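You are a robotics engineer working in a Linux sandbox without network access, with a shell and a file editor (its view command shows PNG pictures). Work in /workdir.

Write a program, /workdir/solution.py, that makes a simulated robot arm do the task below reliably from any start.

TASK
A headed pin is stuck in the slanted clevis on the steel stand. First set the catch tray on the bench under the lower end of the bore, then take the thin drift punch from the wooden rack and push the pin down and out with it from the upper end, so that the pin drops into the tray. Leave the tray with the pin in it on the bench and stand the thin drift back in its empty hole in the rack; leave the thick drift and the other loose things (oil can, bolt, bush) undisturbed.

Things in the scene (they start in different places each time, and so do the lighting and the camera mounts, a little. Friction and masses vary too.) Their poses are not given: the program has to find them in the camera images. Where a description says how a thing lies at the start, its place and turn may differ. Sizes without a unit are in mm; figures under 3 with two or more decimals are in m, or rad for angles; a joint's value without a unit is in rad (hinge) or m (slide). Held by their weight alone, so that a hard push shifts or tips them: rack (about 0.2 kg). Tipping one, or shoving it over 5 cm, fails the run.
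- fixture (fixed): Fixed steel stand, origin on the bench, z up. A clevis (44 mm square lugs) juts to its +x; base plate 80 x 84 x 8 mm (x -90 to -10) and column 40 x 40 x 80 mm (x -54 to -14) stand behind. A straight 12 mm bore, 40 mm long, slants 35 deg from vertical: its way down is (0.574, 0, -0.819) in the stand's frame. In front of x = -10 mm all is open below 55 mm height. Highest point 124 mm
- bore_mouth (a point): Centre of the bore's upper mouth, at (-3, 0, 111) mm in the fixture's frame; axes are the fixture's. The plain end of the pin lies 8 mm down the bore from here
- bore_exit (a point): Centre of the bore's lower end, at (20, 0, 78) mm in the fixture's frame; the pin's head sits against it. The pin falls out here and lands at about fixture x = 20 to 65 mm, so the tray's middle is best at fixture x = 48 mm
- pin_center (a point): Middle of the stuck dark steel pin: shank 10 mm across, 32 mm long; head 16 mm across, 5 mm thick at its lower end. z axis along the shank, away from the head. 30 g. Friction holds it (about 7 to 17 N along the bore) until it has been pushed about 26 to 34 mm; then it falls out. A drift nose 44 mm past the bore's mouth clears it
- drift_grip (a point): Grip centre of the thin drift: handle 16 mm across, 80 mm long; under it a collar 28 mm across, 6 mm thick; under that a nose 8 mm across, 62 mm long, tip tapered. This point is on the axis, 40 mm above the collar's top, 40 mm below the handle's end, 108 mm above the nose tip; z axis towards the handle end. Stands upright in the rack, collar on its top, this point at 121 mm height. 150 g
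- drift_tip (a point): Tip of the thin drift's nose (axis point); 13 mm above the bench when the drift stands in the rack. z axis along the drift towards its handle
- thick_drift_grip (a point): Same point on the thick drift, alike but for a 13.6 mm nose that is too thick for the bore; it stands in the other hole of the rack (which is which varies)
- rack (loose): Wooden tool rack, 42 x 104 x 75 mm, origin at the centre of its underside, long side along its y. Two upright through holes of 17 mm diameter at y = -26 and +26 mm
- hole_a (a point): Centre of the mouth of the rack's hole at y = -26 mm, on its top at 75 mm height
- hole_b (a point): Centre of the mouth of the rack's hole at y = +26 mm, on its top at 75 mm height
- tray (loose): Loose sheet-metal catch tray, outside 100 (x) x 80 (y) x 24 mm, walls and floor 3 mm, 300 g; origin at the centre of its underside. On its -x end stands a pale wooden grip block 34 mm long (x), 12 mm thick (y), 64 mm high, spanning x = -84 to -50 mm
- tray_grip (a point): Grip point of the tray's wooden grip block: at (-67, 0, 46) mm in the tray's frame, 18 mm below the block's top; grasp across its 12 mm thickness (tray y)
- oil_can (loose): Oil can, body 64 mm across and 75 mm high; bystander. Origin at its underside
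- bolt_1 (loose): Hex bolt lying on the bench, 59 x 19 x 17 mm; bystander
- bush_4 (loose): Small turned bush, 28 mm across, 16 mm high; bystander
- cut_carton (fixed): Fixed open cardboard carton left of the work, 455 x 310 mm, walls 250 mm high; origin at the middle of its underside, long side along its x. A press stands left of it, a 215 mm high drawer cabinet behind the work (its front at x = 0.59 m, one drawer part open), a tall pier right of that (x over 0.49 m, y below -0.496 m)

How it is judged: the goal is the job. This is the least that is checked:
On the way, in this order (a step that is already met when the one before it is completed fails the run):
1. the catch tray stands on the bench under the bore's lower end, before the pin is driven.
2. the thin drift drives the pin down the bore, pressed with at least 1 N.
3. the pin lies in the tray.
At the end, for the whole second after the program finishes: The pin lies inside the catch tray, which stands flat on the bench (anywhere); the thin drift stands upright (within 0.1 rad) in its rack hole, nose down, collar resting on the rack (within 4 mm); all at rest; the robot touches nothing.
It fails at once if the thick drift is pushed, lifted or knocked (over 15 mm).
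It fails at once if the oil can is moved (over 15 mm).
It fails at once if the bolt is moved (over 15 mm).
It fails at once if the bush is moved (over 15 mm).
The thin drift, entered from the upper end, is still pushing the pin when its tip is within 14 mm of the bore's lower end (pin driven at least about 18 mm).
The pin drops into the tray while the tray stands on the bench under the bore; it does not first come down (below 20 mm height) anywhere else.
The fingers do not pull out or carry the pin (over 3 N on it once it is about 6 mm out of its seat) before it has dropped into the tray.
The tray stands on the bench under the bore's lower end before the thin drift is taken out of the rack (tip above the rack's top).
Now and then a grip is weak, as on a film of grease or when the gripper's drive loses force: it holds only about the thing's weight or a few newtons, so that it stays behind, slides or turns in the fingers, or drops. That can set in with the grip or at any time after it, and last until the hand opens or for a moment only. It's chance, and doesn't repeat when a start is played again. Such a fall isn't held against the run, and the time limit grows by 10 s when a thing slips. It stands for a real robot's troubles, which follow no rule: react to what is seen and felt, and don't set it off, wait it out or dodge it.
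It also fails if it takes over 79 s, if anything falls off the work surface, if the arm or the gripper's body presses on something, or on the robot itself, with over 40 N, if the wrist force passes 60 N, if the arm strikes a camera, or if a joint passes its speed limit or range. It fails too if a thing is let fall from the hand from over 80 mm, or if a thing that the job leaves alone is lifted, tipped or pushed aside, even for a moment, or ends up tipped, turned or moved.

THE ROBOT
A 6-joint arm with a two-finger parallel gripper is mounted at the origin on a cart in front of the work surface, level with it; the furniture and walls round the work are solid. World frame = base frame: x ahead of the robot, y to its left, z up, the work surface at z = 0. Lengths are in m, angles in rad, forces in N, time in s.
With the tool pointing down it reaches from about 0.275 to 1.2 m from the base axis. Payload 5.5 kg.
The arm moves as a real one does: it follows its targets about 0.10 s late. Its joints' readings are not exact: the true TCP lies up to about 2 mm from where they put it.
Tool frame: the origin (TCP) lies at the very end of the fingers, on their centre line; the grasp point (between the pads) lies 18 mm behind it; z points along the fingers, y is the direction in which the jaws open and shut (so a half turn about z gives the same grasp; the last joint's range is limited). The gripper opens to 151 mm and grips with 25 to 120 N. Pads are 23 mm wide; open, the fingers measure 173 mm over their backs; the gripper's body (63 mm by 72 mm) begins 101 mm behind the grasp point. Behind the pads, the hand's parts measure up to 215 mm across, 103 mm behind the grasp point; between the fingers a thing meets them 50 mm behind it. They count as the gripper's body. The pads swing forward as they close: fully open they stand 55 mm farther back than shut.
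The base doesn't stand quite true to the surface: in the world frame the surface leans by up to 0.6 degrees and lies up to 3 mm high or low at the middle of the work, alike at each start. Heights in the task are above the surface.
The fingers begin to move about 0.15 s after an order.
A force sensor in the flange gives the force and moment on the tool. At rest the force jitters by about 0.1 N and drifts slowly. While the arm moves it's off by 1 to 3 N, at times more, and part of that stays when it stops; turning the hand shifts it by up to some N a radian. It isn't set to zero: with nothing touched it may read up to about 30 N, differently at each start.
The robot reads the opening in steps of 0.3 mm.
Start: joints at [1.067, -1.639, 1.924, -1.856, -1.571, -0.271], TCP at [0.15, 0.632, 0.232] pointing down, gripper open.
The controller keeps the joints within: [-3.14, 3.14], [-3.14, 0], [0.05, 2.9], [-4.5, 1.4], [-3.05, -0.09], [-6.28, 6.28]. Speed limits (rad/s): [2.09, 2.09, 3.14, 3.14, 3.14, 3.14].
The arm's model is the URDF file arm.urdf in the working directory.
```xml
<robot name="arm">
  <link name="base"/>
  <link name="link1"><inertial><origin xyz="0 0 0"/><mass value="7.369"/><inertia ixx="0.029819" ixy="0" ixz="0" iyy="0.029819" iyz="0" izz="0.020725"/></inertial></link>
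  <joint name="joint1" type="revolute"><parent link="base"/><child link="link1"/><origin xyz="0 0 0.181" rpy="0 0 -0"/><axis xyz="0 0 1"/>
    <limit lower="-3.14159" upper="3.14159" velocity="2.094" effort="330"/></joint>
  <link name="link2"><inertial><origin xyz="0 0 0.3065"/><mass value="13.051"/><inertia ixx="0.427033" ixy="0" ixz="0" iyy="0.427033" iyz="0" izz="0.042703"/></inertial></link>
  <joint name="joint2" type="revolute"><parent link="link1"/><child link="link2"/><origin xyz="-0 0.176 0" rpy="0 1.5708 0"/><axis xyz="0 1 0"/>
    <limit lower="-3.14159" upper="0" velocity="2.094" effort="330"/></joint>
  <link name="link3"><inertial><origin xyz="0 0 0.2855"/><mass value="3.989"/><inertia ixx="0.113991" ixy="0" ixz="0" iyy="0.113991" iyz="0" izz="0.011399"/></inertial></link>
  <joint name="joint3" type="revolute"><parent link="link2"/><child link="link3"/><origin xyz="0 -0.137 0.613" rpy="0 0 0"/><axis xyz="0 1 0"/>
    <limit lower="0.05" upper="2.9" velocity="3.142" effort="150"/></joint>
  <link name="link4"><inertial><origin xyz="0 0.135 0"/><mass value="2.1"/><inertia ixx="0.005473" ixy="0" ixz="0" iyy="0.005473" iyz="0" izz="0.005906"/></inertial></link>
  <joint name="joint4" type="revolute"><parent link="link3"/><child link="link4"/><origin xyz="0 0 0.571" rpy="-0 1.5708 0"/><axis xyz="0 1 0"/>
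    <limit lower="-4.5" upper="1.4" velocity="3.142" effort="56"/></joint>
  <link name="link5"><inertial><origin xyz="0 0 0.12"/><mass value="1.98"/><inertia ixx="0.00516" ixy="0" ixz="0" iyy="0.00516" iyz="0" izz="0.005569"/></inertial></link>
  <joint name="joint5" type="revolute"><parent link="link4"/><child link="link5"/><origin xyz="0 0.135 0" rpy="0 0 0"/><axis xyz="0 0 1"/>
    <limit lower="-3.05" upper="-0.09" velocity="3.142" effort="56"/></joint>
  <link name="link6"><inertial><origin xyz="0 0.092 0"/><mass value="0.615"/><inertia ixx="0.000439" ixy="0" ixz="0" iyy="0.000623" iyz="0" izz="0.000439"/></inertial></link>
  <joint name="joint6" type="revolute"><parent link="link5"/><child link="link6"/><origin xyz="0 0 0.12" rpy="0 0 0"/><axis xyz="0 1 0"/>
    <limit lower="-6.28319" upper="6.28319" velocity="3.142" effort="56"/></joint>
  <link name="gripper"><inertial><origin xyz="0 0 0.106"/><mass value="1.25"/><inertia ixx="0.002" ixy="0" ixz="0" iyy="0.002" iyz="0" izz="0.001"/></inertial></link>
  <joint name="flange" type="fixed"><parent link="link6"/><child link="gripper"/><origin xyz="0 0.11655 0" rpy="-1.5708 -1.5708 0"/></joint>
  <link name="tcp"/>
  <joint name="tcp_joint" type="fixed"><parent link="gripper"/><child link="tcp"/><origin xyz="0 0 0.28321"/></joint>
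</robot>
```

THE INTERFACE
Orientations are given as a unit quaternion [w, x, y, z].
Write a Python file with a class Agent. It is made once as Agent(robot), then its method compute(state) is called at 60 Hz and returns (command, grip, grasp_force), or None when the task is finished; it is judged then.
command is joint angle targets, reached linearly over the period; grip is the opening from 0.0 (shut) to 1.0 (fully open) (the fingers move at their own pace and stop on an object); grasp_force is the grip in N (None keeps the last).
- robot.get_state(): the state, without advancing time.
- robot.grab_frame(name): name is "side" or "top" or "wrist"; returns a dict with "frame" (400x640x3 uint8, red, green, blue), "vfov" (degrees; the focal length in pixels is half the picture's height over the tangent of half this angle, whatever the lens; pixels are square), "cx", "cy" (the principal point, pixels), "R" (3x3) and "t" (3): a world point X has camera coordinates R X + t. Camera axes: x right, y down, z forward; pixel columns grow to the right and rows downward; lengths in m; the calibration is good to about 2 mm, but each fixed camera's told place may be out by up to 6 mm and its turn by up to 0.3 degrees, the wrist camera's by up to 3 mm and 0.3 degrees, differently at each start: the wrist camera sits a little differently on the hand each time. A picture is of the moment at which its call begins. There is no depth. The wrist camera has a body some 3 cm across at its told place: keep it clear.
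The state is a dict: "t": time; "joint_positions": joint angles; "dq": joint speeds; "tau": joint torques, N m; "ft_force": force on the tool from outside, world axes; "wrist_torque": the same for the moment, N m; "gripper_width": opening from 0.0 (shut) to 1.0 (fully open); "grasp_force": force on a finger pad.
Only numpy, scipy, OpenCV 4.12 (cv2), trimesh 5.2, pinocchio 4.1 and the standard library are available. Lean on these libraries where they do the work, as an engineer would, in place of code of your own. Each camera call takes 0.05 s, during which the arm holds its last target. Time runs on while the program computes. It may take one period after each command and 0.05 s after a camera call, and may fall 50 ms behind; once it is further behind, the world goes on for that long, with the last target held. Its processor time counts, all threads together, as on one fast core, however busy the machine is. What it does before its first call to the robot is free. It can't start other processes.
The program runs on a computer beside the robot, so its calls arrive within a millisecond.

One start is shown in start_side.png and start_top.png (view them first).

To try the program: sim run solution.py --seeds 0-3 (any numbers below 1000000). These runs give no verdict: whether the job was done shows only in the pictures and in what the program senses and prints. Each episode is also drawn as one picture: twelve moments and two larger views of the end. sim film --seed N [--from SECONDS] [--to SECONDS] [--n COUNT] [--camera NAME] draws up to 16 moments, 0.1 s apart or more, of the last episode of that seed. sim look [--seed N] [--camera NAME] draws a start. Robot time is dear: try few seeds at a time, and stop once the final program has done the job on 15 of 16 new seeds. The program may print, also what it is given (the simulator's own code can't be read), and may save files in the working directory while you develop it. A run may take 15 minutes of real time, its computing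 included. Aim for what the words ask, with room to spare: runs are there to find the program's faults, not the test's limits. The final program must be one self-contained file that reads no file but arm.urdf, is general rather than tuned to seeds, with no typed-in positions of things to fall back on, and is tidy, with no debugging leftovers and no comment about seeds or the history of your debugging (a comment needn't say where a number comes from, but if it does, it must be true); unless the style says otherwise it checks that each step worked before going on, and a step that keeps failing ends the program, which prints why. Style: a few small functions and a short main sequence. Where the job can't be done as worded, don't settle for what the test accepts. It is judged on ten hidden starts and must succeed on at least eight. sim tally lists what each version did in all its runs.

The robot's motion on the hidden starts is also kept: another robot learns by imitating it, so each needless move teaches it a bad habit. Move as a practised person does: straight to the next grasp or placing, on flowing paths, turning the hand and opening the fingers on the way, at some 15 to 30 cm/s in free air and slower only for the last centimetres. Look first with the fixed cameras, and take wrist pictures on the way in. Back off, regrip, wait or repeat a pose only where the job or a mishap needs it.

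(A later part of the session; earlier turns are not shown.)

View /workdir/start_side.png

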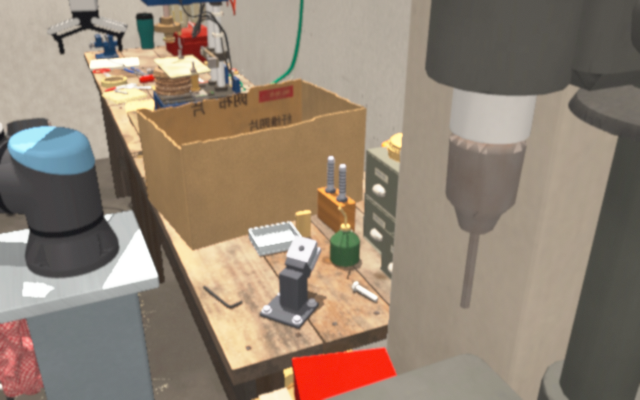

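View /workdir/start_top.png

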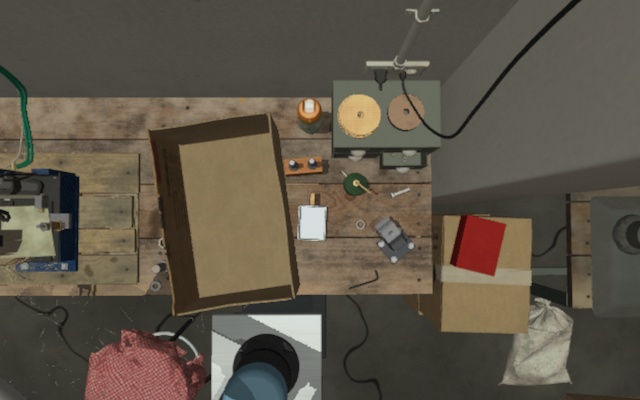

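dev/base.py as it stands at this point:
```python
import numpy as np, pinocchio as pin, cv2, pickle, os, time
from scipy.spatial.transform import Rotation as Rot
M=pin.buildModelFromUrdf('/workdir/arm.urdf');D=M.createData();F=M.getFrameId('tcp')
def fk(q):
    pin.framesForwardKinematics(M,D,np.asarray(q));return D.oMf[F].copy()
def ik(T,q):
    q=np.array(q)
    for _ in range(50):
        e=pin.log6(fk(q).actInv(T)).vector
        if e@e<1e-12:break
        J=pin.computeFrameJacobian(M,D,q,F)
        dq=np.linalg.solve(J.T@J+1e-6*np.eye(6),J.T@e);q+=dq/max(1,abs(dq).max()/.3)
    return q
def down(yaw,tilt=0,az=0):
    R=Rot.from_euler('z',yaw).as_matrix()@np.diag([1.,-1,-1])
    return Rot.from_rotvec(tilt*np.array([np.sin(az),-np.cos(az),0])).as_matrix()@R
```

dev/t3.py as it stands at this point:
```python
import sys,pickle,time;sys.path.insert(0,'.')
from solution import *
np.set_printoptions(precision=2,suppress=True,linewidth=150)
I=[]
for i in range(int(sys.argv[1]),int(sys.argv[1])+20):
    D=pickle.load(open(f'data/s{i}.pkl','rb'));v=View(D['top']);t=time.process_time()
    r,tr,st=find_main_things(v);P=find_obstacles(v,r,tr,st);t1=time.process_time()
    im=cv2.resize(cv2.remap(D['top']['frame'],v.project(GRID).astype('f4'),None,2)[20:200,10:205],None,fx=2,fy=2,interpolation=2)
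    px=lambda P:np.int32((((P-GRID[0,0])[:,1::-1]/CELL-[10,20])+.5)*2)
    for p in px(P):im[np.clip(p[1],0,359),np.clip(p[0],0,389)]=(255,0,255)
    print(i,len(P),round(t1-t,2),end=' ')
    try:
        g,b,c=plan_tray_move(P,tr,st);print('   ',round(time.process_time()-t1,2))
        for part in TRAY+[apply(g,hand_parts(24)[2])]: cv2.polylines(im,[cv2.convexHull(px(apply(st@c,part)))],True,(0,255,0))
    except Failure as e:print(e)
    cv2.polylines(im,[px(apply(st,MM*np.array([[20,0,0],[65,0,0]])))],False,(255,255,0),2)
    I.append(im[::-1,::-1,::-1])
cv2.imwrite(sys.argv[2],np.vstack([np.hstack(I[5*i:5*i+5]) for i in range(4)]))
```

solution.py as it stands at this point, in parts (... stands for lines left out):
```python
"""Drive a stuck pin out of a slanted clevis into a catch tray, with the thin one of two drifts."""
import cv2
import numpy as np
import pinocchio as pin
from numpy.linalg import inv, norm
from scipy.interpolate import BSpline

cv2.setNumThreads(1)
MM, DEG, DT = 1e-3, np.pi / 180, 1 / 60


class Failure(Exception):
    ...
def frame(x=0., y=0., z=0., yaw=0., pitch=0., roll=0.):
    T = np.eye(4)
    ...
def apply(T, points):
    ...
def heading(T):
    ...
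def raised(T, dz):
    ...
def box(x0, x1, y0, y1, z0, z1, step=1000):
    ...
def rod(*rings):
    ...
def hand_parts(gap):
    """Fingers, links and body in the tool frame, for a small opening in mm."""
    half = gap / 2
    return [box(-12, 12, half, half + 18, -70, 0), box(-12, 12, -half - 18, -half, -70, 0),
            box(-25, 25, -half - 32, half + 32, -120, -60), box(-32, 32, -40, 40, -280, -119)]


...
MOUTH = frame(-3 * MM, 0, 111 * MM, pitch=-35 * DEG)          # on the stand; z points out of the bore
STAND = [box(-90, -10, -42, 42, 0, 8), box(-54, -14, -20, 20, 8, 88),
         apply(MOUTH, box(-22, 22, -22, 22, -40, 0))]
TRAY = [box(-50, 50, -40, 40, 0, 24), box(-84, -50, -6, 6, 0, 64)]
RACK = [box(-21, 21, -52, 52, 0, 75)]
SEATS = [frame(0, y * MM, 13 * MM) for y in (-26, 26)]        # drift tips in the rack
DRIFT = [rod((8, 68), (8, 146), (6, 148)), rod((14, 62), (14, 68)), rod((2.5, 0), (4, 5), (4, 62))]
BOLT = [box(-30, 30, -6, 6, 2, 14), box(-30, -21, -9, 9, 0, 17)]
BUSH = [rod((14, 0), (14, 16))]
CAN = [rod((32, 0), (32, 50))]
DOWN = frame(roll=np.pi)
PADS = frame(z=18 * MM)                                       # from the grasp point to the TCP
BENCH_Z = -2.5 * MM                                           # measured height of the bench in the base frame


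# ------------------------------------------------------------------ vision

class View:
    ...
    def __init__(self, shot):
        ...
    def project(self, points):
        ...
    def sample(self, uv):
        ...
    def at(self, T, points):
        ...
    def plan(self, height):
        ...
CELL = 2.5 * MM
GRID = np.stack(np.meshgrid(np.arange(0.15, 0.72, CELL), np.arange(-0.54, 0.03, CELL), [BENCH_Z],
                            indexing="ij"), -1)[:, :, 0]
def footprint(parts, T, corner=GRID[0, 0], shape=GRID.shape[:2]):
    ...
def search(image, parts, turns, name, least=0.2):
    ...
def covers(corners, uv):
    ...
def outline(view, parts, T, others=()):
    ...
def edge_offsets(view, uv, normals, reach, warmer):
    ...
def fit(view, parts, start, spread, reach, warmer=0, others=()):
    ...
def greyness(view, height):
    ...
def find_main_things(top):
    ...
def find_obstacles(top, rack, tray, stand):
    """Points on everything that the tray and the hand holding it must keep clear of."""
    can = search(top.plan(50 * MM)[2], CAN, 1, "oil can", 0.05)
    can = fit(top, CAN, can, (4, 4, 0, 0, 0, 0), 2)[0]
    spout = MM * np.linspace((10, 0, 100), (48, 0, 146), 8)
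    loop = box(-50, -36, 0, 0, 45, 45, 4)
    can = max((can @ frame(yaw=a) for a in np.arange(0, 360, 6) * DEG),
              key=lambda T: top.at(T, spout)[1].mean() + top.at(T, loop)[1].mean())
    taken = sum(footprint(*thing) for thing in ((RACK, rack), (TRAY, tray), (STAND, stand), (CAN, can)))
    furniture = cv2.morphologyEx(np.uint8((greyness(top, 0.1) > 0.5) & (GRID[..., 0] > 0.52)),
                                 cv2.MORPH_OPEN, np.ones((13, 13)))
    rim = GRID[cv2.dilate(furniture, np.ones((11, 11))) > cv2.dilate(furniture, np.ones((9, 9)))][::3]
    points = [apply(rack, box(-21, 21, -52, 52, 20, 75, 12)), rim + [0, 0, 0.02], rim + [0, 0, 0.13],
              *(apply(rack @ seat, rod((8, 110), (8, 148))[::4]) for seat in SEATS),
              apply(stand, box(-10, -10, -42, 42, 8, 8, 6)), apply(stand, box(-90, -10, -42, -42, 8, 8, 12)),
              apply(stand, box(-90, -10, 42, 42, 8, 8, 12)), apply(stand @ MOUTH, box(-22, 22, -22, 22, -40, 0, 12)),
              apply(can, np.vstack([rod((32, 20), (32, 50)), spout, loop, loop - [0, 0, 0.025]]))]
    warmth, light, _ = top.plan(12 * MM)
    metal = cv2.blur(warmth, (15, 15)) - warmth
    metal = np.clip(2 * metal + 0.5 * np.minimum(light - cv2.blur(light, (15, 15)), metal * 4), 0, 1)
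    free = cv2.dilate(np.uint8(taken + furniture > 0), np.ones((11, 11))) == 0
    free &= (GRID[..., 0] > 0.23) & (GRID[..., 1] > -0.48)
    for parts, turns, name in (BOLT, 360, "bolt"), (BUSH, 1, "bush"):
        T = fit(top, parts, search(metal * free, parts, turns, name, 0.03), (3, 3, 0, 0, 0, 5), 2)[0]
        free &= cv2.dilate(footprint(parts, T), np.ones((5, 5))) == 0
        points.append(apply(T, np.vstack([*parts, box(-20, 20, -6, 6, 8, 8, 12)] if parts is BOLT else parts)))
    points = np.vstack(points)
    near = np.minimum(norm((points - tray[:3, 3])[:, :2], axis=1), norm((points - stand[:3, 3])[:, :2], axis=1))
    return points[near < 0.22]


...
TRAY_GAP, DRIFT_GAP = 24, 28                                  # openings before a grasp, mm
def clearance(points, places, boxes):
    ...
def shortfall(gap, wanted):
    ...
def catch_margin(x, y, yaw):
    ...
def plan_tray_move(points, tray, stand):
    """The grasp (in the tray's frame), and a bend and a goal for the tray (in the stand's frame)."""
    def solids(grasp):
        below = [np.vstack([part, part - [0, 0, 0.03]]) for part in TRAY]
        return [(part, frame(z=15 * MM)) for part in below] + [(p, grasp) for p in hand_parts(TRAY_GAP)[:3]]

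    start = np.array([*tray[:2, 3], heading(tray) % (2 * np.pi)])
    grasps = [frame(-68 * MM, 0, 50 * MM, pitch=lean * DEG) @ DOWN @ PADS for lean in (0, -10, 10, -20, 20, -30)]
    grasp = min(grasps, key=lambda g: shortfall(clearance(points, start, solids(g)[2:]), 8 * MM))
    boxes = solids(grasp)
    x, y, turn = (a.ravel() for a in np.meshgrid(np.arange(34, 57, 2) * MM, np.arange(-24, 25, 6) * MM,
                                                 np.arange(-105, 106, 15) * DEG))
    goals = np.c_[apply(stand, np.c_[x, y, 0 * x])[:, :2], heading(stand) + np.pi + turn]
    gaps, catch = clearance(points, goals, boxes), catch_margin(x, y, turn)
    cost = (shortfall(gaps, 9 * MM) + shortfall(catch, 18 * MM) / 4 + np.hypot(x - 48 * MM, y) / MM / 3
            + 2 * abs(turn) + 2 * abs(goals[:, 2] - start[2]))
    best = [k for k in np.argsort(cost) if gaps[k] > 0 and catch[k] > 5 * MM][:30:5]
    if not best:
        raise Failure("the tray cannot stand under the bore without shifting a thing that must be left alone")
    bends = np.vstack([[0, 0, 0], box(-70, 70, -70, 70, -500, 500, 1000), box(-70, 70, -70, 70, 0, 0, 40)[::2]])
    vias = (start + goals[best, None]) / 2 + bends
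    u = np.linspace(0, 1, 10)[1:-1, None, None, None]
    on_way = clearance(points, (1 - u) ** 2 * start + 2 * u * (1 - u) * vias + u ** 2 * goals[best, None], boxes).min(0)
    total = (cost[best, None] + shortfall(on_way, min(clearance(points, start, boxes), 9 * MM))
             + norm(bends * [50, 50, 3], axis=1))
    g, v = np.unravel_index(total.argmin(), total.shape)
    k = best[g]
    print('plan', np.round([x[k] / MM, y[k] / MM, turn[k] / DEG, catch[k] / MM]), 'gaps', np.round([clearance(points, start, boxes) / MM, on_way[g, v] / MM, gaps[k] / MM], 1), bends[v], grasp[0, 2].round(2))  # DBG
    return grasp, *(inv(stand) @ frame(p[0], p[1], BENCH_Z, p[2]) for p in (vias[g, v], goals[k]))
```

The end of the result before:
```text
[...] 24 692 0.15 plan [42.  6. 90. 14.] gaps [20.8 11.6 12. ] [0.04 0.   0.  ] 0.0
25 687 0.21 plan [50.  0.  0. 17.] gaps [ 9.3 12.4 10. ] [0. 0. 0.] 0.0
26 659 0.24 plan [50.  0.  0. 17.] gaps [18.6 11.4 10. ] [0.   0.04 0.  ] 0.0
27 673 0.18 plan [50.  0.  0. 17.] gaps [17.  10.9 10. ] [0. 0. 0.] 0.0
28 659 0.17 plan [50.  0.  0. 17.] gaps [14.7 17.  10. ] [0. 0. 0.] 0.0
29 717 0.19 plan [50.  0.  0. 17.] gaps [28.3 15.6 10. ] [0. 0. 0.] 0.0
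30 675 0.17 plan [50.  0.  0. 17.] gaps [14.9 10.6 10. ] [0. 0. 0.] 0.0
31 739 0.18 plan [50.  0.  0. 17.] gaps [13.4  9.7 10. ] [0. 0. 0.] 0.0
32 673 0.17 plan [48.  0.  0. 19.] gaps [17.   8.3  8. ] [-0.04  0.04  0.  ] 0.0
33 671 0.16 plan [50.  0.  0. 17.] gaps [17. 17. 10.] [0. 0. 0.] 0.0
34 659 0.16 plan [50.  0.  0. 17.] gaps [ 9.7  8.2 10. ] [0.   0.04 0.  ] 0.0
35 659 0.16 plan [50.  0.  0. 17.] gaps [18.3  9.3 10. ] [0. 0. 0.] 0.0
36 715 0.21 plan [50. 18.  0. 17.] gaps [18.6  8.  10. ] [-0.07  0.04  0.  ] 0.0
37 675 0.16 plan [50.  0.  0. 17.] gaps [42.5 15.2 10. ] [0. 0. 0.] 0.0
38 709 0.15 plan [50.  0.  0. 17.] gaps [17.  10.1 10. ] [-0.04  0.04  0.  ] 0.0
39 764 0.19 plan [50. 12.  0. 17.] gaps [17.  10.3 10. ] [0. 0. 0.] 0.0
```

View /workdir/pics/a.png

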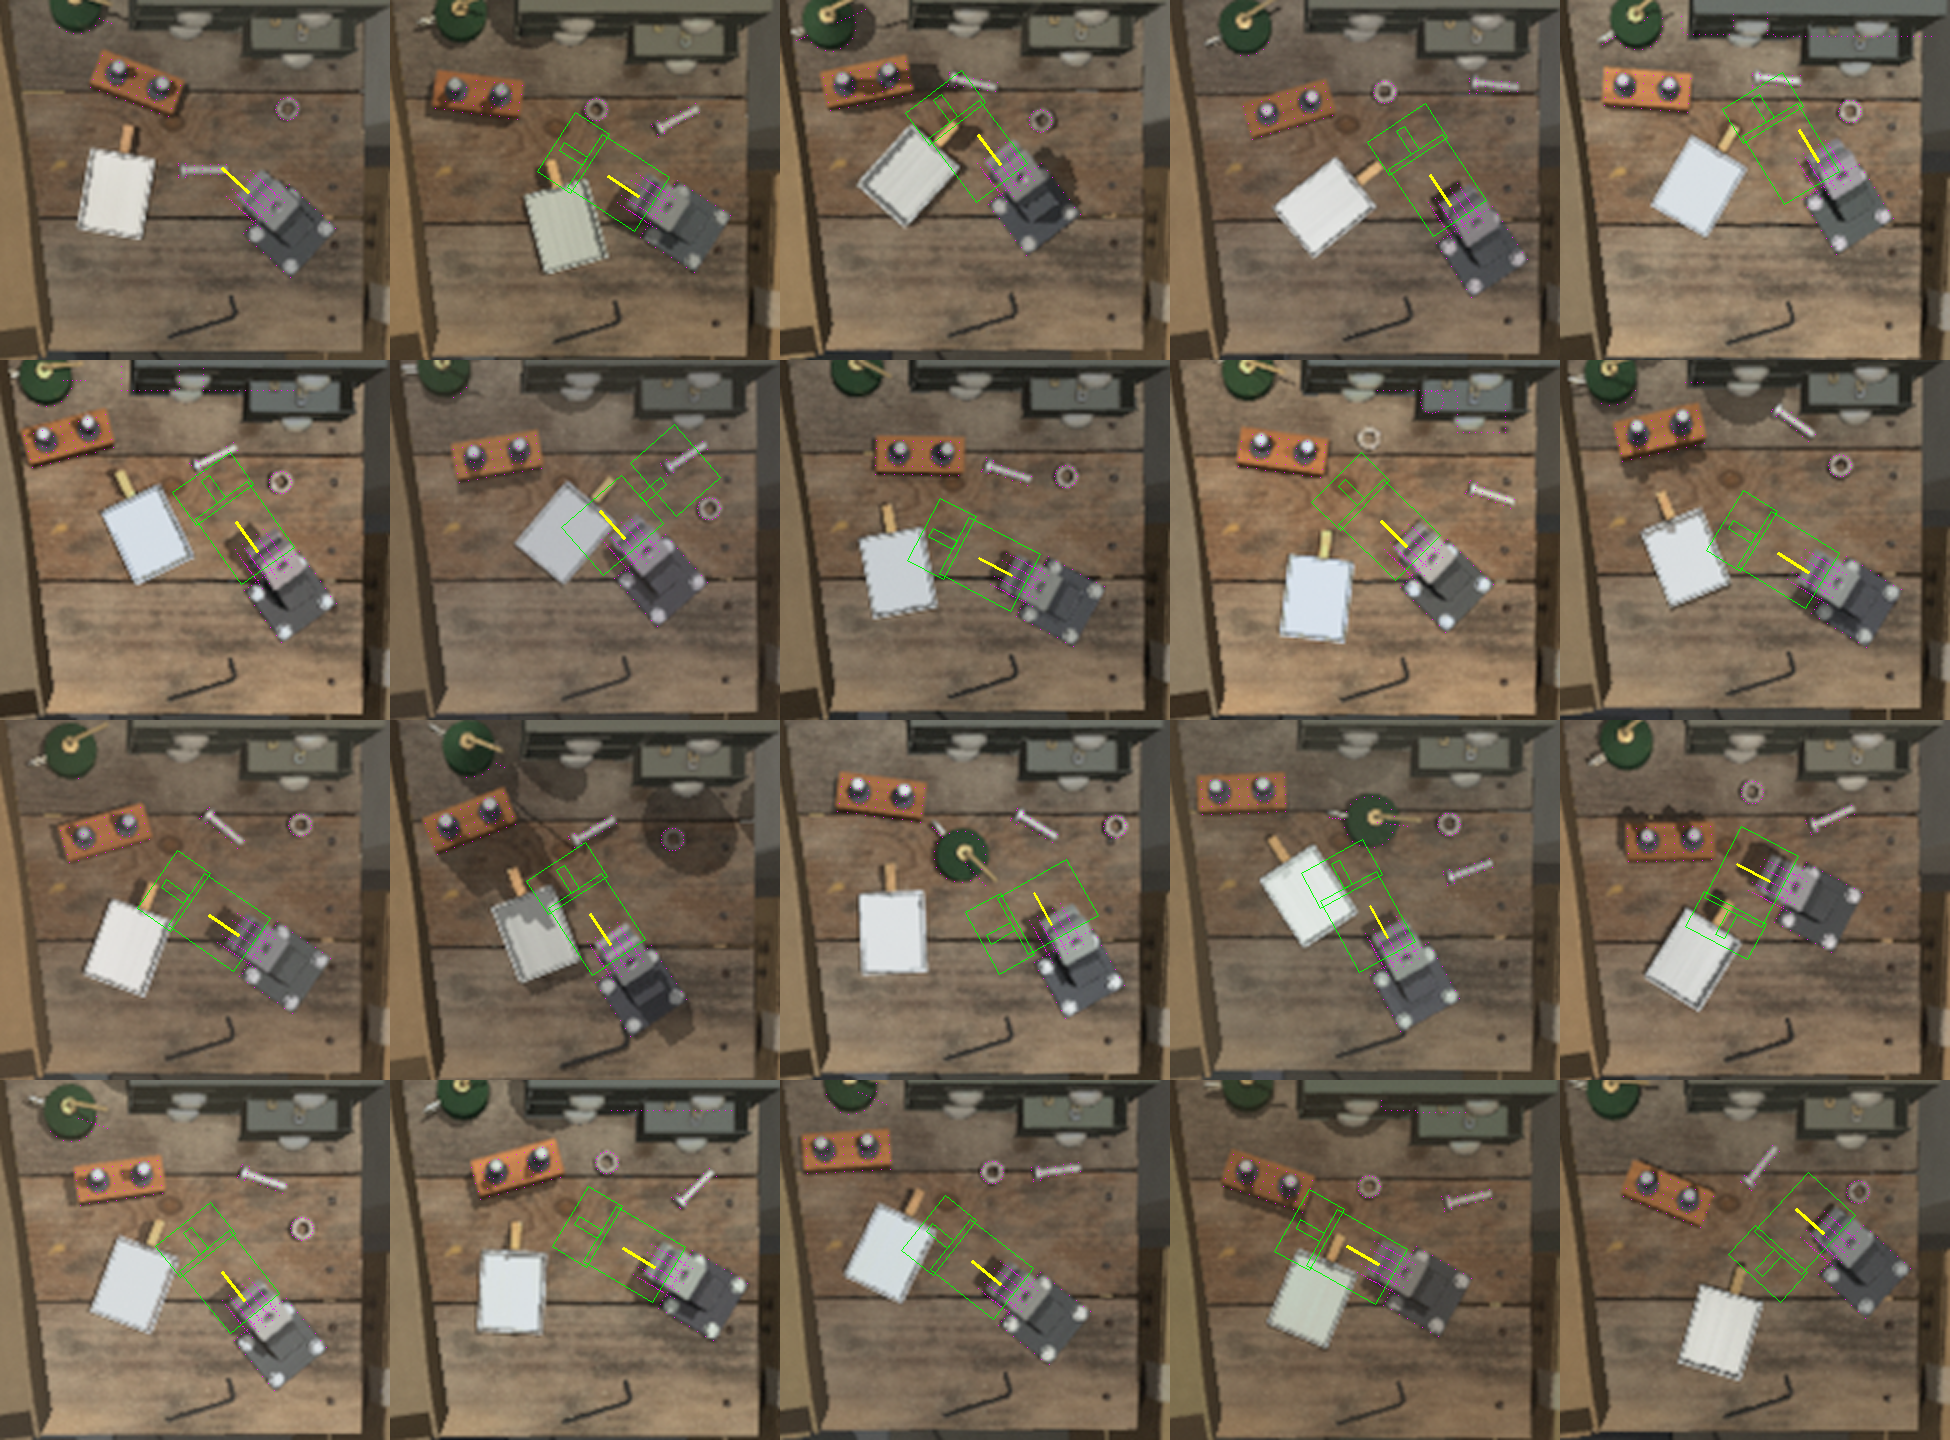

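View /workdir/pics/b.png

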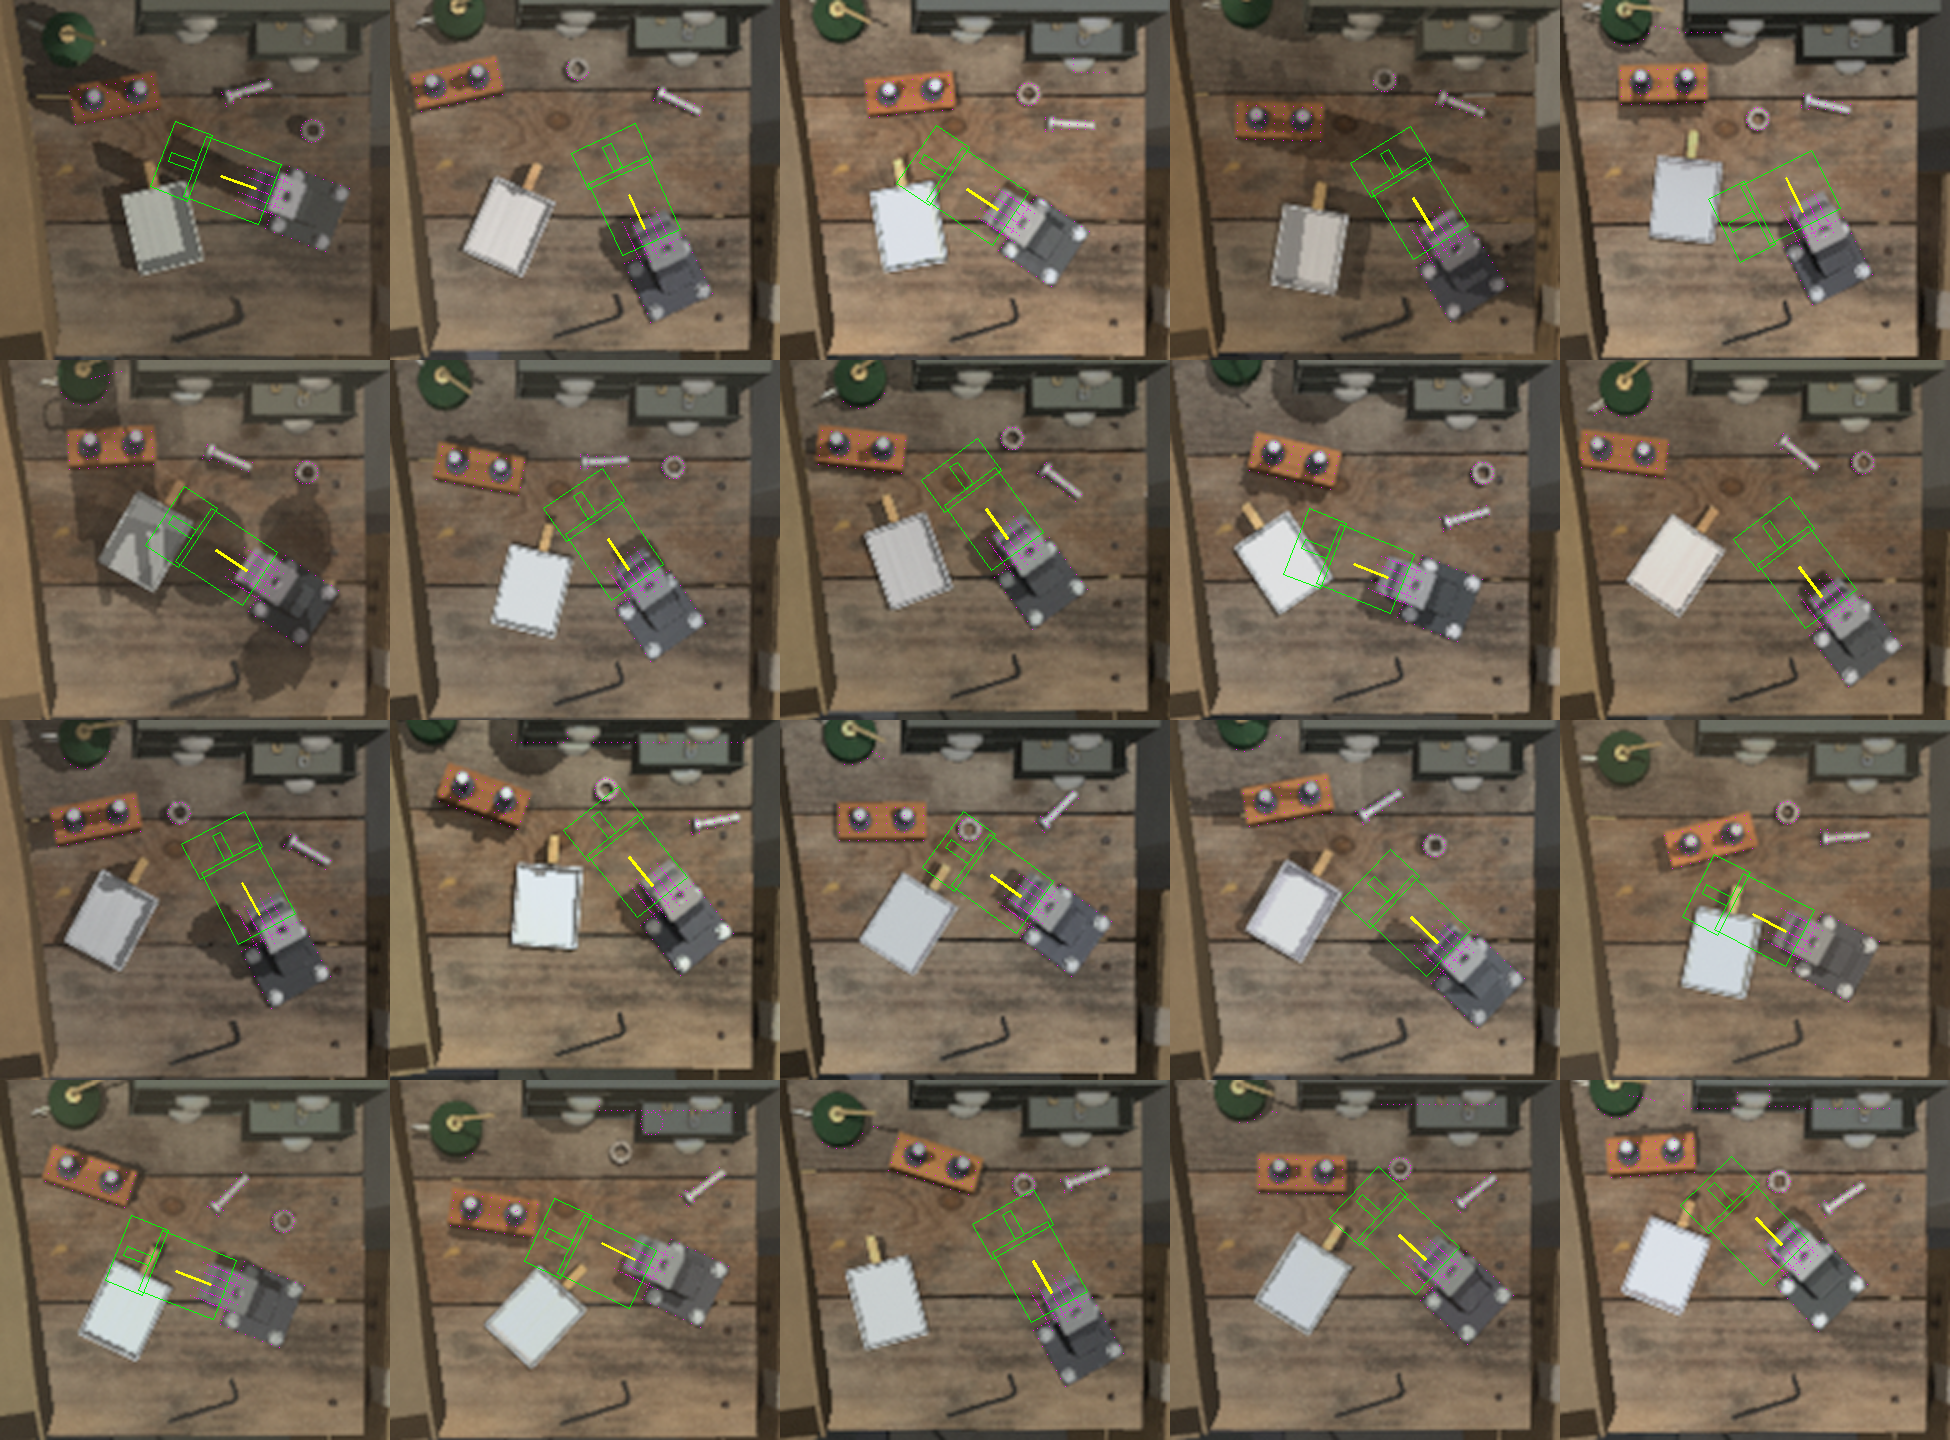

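```bash
cd /workdir; python3 - <<'E'
s=open('solution.py').read()
a=s.index('    furniture = cv2.morph');b=s.index('              *(apply(rack @ seat')
s=s[:a]+'''    points = [apply(rack, box(-21, 21, -52, 52, 20, 75, 12)), *CABINET,
'''+s[b:]
s=s.replace("np.uint8(taken + furniture > 0)","np.uint8(taken + footprint(CABINET, frame()) > 0)")
s=s.replace("DOWN = frame(roll","CABINET = [box(580, 600, -470, -190, 10, 210, 40), box(540, 580, -470, -330, 10, 110, 25)]   # fixed furniture\nDOWN = frame(roll")
s=s.replace("(GRID[..., 0] > 0.23) &","(GRID[..., 0] > 0.23) & (GRID[..., 0] < 0.6) &")
s=s.replace("from scipy.interpolate import BSpline","from scipy.ndimage import uniform_filter1d")
s=s.replace('''    half = gap / 2
    return [box(-12, 12, half, half + 18, -70, 0), box(-12, 12, -half - 18, -half, -70, 0),
            box(-25, 25, -half - 32, half + 32, -120, -60), box(-32, 32, -40, 40, -280, -119)]
''','''    half = gap / 2
    side = box(-12, 12, half, half + 10, -40, 0), box(-12, 12, half, half + 18, -80, -37), \\
        box(-25, 25, half + 10, half + 32, -120, -60)
    return [*side, *(part * [1, -1, 1] for part in side), box(-32, 32, -40, 40, -200, -119)]
''')
s=s.replace('''[(p, grasp) for p in hand_parts(TRAY_GAP)[:3]]''','''[
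            (np.vstack([part, part * [1, -1, 1]]), grasp) for part in hand_parts(TRAY_GAP)[:3]]''')
s=s.replace('''frame(-68 * MM, 0, 50 * MM, pitch=lean * DEG) @ DOWN @ PADS for lean in (0, -10, 10, -20, 20, -30)]''','''frame(-68 * MM, 0, z * MM, pitch=lean * DEG) @ DOWN @ PADS
              for lean in (0, -10, 10, -20, 20, -30) for z in (48, 56)]''')
s+='''

# ------------------------------------------------------------------ the arm

FAST, NEAR, SLOW = 0.29, 0.10, 0.03                           # speeds, m/s
ACCELERATION = 0.7
LEVER = np.repeat([1, 0.18], 3)                               # path length per m and per rad


def coordinates(T):
    """x, y, z, yaw, pitch, roll of a hand pose; the yaw runs clockwise from the start pose."""
    roll, pitch, yaw = pin.rpy.matrixToRpy((T @ DOWN)[:3, :3].copy())
    return np.array([*T[:3, 3], (yaw - 85 * DEG) % (2 * np.pi) - 275 * DEG, pitch, roll])


class Arm:
    """Motion, gripper and wrist camera. The generator methods yield once per control period."""

    def __init__(self, robot):
        self.model = pin.buildModelFromUrdf("arm.urdf")
        self.data, self.tcp = self.model.createData(), self.model.getFrameId("tcp")
        self.robot, self.state = robot, robot.get_state()
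        self.q = np.array(self.state["joint_positions"])
        self.target = self.pose()
        self.speed, self.opening, self.squeeze = 0., 1., 90.
        view = View(robot.grab_frame("wrist"))
        self.told_mount = view.T @ self.target
        pad = box(-11.5, 11.5, 75.5, 86, -92, -55)
        root = box(-14, 14, 60, 110, -130, -90)
        seen, _ = fit(view, [pad, pad * [1, -1, 1]], self.target, (2, 2, 2, 0, 0, 0.2), 6,
                      others=[apply(self.target, root * [1, side, 1]) for side in (1, -1)])
        self.mount = view.T @ seen
        print('mount', (inv(self.target) @ seen)[:3, 3] / MM, _)  # DBG

    def forward(self, q):
        pin.framesForwardKinematics(self.model, self.data, q)
        return self.data.oMf[self.tcp].homogeneous

    def pose(self):
        return self.forward(np.array(self.state["joint_positions"]))

    def force(self):
        return np.array(self.state["ft_force"])

    def gap(self):
        return 151 * self.state["gripper_width"]

    def aim(self, T):
        self.target = T
        for _ in range(3):
            error = pin.log6(inv(self.forward(self.q)) @ T).vector
            self.q = self.q + np.linalg.solve(pin.computeFrameJacobian(self.model, self.data, self.q, self.tcp), error)

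    def move(self, poses, speed=FAST, end=0., blend=0.05, stop=None):
        """Flow through hand poses with rounded corners; returns False if stop() cut the move short."""
        knots = np.array([coordinates(T) for T in (self.target, *poses)])
        lengths = np.append(0, np.cumsum(norm(np.diff(knots, axis=0) * LEVER, axis=1) + 1e-9))
        total = lengths[-1]
        arc = np.linspace(0, total, 400)
        n = min(int(400 * blend / total), 200)
        path = np.array([np.interp(arc, lengths, k) for k in knots.T])
        path = uniform_filter1d(np.pad(path, ((0, 0), (n, n)), "reflect", reflect_type="odd"), 2 * n + 1)[:, n:n + 400]
        s = 0.
        while s < total:
            if stop and stop():
                self.aim(self.pose())
                self.speed = 0.
                return False
            self.speed = min(max(speed, self.speed - ACCELERATION * DT), self.speed + ACCELERATION * DT,
                             np.sqrt(end ** 2 + 1.6 * ACCELERATION * (total - s)))
            s += max(self.speed, 0.002) * DT
            self.aim(frame(*(np.interp(s, arc, c) for c in path)) @ DOWN)
            yield
        self.speed = min(self.speed, end)
        return True

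    def pressed(self, limit):
        """A test for the force having changed by more than the limit from now on."""
        rest = self.force()
        return lambda: norm(self.force() - rest) > limit

    def wait(self, seconds):
        for _ in range(round(seconds / DT)):
            yield

    def close(self, width):
        """Grip a thing of the given width in mm; returns whether it is between the pads."""
        self.opening = 0.
        for _ in range(90):
            yield
            if self.state["grasp_force"] > 0.6 * self.squeeze:
                break
        yield from self.wait(0.1)
        return abs(self.gap() - width) < 3

    def release(self, gap):
        self.opening = gap / 151
        for _ in range(60):
            yield
            if self.gap() > gap - 4:
                break

    def look(self):
        """A wrist picture, corrected for the camera's true mount; view.hand is the hand's pose in it."""
        view = View(self.robot.grab_frame("wrist"))
        view.hand = inv(view.T) @ self.told_mount
        view.T = self.mount @ inv(view.hand)
        view.hidden = [apply(view.hand, part) for part in hand_parts(self.gap())]
        return view


# ------------------------------------------------------------------ the job

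def placed(parts, T):
    return [apply(T, part) for part in parts]


class Job:
    def __init__(self, arm):
        self.arm = arm
        top = View(arm.robot.grab_frame("top"))
        self.rack, self.tray, self.stand = find_main_things(top)
        self.obstacles = find_obstacles(top, self.rack, self.tray, self.stand)

    def place_tray(self):
        arm = self.arm
        grasp, bend, goal = plan_tray_move(self.obstacles, self.tray, self.stand)
        over = raised(self.tray @ grasp, 0.29)
        a, b = coordinates(arm.target), coordinates(over)
        way = [frame(*p) @ DOWN for p in (a + (b - a) * 0.1 + [0, 0, 0.09, 0, 0, 0],
                                          np.r_[0.38, 0.15, b[2], (a + b)[3:] / 2])]
        arm.opening = TRAY_GAP / 151
        yield from arm.move([*way, over, raised(over, -0.16)], end=NEAR, blend=0.1)
        view = arm.look()
        tray, share = fit(view, TRAY[:1], self.tray, (8, 8, 0, 0, 0, 2), 10, -1, placed(TRAY[1:] , self.tray) + placed(STAND, self.stand))
        shift = frame(*(tray - self.tray)[:3, 3])
        self.obstacles = apply(shift, self.obstacles)
        self.tray = tray
        self.stand, s2 = fit(view, STAND, shift @ self.stand, (2, 2, 0, 0, 0, 1), 3, -1, placed(TRAY, tray))
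        self.rack = shift @ self.rack
        dbg('survey', view, [(TRAY, tray), (STAND, self.stand)], share, s2, shift[:3, 3] / MM)  # DBG
        yield from arm.move([raised(tray @ grasp, 0.05), tray @ grasp], 0.2, stop=arm.pressed(12))
        ok = yield from arm.close(12)
        ends = [np.array([*T[:3, 3], heading(T) % (2 * np.pi)]) for T in (tray, self.stand @ bend, self.stand @ goal)]
        path = [frame(*((1 - u) ** 2 * ends[0] + 2 * u * (1 - u) * ends[1] + u ** 2 * ends[2])) @ grasp for u in np.linspace(0, 1, 9)]
        yield from arm.move([raised(T, 0.014) for T in path], 0.15, end=SLOW, blend=0.01)
        yield from arm.move([path[-1]], SLOW)
        yield from arm.wait(0.1)
        yield from arm.release(TRAY_GAP)
        yield from arm.move([raised(arm.target, 0.09)], end=NEAR)
        view = arm.look()
        self.tray, share = fit(view, TRAY[:1], self.stand @ goal, (8, 8, 0, 0, 0, 4), 8, -1, placed(TRAY[1:], self.stand @ goal) + placed(STAND, self.stand))
        st, s2 = fit(view, STAND, self.stand, (2, 2, 0, 0, 0, 1), 3, -1, placed(TRAY, self.tray))
        dbg('placed', view, [(TRAY, self.tray), (STAND, st)], ok, share, s2, (inv(st) @ self.tray)[:3, 3] / MM, (inv(self.stand) @ st)[:3, 3] / MM)  # DBG
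        self.stand = st

    def see_rack(self, view, tips):
        self.rack, s = fit(view, RACK, self.rack, (3, 3, 0, 0, 0, 1.5), 4, 1, [p for T in tips for p in placed(DRIFT[:2], T)])
        out = [fit(view, DRIFT[:2], T, (3, 3, 0, 0, 0, 0), 4, -1, placed(DRIFT[:2], other)) for T, other in zip(tips, tips[::-1])]
        dbg('rack', view, [(RACK, self.rack)] + [(DRIFT[:2], T) for T, _ in out], s, [((inv(self.rack) @ T)[:2, 3] / MM, s) for T, s in out])  # DBG
        return [T for T, _ in out]

    def explore(self):
        arm = self.arm
        grasp = frame(z=108 * MM, yaw=-90 * DEG, pitch=10 * DEG) @ DOWN @ PADS
        for k in 0, 1:
            arm.opening = DRIFT_GAP / 151
            tip = frame(*(self.rack @ SEATS[k])[:3, 3])
            yield from arm.move([raised(arm.target, 0.2 - arm.target[2, 3]), raised(tip @ grasp, 0.11), raised(tip @ grasp, 0.075)], end=SLOW, blend=0.04)
            tips = self.see_rack(arm.look(), [self.rack @ s for s in SEATS])
            tip = frame(*tips[k][:3, 3])
            yield from arm.move([tip @ grasp], NEAR, stop=arm.pressed(8))
            yield from arm.wait(0.2)
            tips = self.see_rack(arm.look(), tips)
            print((yield from arm.close(16)), arm.state['t'])
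            tips = self.see_rack(arm.look(), tips)
            G = arm.target
            for d in (0, 3.5, -3.5, 0):
                yield from arm.move([frame(*(self.rack[:3, 1] * d * MM + [0, 0, 1.5 * MM])) @ G], 0.01)
                yield from arm.wait(0.3)
                tips = self.see_rack(arm.look(), tips)
            yield from arm.move([G], 0.01)
            yield from arm.release(DRIFT_GAP)
        yield from arm.move([raised(arm.target, 0.08)])
        tips = self.see_rack(arm.look(), tips)

    def run(self):
        yield from self.place_tray()
        yield from self.explore()


def dbg(*a): pass  # DBG


class Agent:
    def __init__(self, robot):
        self.arm = Arm(robot)
        self.steps = Job(self.arm).run()

    def compute(self, state):
        self.arm.state = state
        try:
            next(self.steps)
        except StopIteration:
            return None
        except Failure as failure:
            print(f"Stopped: {failure}.")
            return None
        return self.arm.q, self.arm.opening, self.arm.squeeze
'''
open('solution.py','w').write(s)
E
cat > dev/harness.py <<'E'

import pickle as _p, os as _o
np.set_printoptions(precision=2,suppress=True,linewidth=200,legacy='1.25')
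_LOG={'st':[],'views':[]}
_A=Agent
def dbg(name,view,items,*info):
    t=_LOG['st'][-1]['t'] if _LOG['st'] else 0
    print('%.2f'%t,name,*[np.round(i,2) if isinstance(i,float) else i for i in info])
    if view is not None:
        d=dict(view.__dict__);d['rgb']=(d['rgb']-5).astype('u1');_LOG['views'].append((name,t,d,items))
class Agent(_A):
    def compute(s,st):
        _LOG['st'].append(dict(st,target=s.arm.target,opening=s.arm.opening))
        try: r=_A.compute(s,st)
        except Exception:
            import traceback;traceback.print_exc();print(traceback.format_exc());r=None
        if r is None:
            _p.dump(_LOG,open('/workdir/data/log_%d.pkl'%_o.getpid(),'wb'));print('log',_o.getpid())
        return r
E
cat > dev/go.sh <<'E'
cd /workdir; cat solution.py dev/harness.py $2 > dev/try.py; sim run dev/try.py --seeds $1
E
cat > dev/show.py <<'E'
import sys,pickle;sys.path.insert(0,'/workdir')
from solution import *
import pinocchio as pin
def load(p):
    L=pickle.load(open(f'/workdir/data/log_{p}.pkl','rb'));V=[]
    for n,t,d,items in L['views']:
        v=View.__new__(View);v.__dict__=dict(d);v.rgb=d['rgb'].astype('f4')+5;V.append((n,t,v,items))
    return L['st'],V
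def draw(v,items,title='',S=480):
    uv=np.vstack([v.project(apply(T,np.vstack(p))) for p,T in items]);uv=np.clip(uv,0,[640,400]);c=(uv.min(0)+uv.max(0))/2;h=np.ptp(uv,axis=0).max()/2+10;s=S/2/h
    A=np.array([[s,0,S/2-s*c[0]],[0,s,S/2-s*c[1]]]);im=cv2.warpAffine(np.uint8(255*((v.rgb-5)/255)**.75),A,(S,S),flags=2)
    for p,T in items:
        for u in v.project(apply(T,outline(v,p,T)[0]))@A[:,:2].T+A[:,2]: cv2.circle(im,tuple(np.int32(u.round())),1,(255,0,255),-1)
    cv2.putText(im,title,(3,16),0,.55,(0,255,0),2);return im[...,::-1]
def tile(I,n=4):
    I=I+[I[0]*0]*(-len(I)%n);return np.vstack([np.hstack(I[i:i+n]) for i in range(0,len(I),n)])
def plot(st,t0,t1,W=1900,H=220):
    M=pin.buildModelFromUrdf('/workdir/arm.urdf');D=M.createData()
    st=[s for s in st if t0<=s['t']<=t1];t=np.array([s['t'] for s in st]);P=[]
    for s in st: pin.framesForwardKinematics(M,D,np.array(s['joint_positions']));P.append(D.oMf[M.getFrameId('tcp')].translation.copy())
    P=np.array(P);F=np.array([s['ft_force'] for s in st]);Q=np.array([s['wrist_torque'] for s in st])
    out=[]
    for n,Y in(('pos mm',(P-P[0])*1e3),('speed',norm(np.gradient(P,t,axis=0),axis=1)[:,None]),('F',F-F[0]),('M',Q-Q[0]),('gap,gf',np.array([[min(s['gripper_width']*151,60),s['grasp_force']] for s in st]))):
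        im=np.full((H,W,3),255,'u1');lo,hi=Y.min(),Y.max()+1e-6;X=lambda t:60+(t-t0)/(t1-t0)*(W-70);y=lambda v:H-10-(v-lo)/(hi-lo)*(H-20)
        for v in np.linspace(lo,hi,5): cv2.line(im,(60,int(y(v))),(W,int(y(v))),(220,)*3);cv2.putText(im,'%.2f'%v,(0,int(y(v))+4),0,.4,(0,0,0))
        for k in range(int(t0)+1,int(t1)+1): cv2.line(im,(int(X(k)),0),(int(X(k)),H),(220,)*3);cv2.putText(im,str(k),(int(X(k)),H-2),0,.4,(0,0,0))
        for k,c in zip(range(Y.shape[1]),[(0,0,255),(0,160,0),(255,0,0)]): cv2.polylines(im,[np.int32(np.c_[X(t),y(Y[:,k])])],False,c)
        cv2.putText(im,n,(70,14),0,.5,(0,0,0));out.append(im)
    return np.vstack(out)
if __name__=='__main__':
    st,V=load(sys.argv[1])
    if V: cv2.imwrite('/workdir/pics/a.png',tile([draw(v,it,'%s %.1f'%(n,t)) for n,t,v,it in V[:20]]))
    cv2.imwrite('/workdir/pics/b.png',plot(st,*(map(float,sys.argv[2:4]) if len(sys.argv)>2 else (0,st[-1]['t']))))
E
cat > dev/t4.py <<'E'
import sys,pickle;sys.path.insert(0,'/workdir')
from solution import *
np.set_printoptions(precision=2,suppress=True)
class R:
    def __init__(s,i):s.D=pickle.load(open(f'data/s{i}.pkl','rb'))
    def get_state(s):return s.D['st']
    def grab_frame(s,n):return s.D[n]
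X=[]
for i in range(40):
    a=Arm(R(i));X.append((inv(a.told_mount)@a.mount)[:3,3]/MM)
X=np.array(X);print(X.mean(0),X.std(0),norm(X-X.mean(0),axis=1))
E
python3 dev/t4.py | tail -14; python3 dev/t3.py 0 pics/a.png | grep -v '^   '| sed -n '5p;7p;9p;19p'
```

```text
mount [-3.07  1.47 -3.98] 0.79569894
mount [-3.15  1.06 -1.42] 0.7916667
mount [-0.13  3.07 -1.51] 0.7522936
mount [-1.15  0.23 -2.85] 0.74489796
mount [ 1.22  1.04 -1.79] 0.8378378
mount [-3.3  -0.11 -2.16] 0.76086956
mount [-3.68  1.56 -1.03] 0.7604167
mount [-0.94  1.93  0.45] 0.73394495
mount [-2.21  0.04  0.55] 0.75490195
mount [-2.28  1.51 -1.99] 0.86868685
mount [-0.29  2.32 -2.21] 0.7904762
[-1.64  0.88 -1.95] [1.33 1.19 1.22] [2.16 2.01 2.14 1.52 2.71 2.5  2.91 1.45 1.52 1.78 2.46 2.96 1.97 1.86
 0.86 3.06 1.13 3.04 2.47 1.56 0.89 1.51 1.27 1.6  3.1  2.02 2.36 2.32
 1.9  2.55 1.61 2.69 1.21 2.87 1.95 2.34 2.71 2.7  0.9  1.99]
4 973 0.23 plan [42. 24. 90. 14.] gaps [15.   8.2 12. ] [ 0.07 -0.07  0.5 ] 0.0
6 910 0.29 plan [50.  0.  0. 17.] gaps [7.7 2.5 8.8] [-0.07  0.07  0.  ] 0.34
8 857 0.28 plan [50.  0.  0. 17.] gaps [32.9 10.8 10. ] [0.   0.04 0.  ] 0.0
18 865 0.2 plan [ 42.   0. -90.  14.] gaps [ 2.5  1.5 12. ] [0.   0.07 0.  ] 0.17
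```

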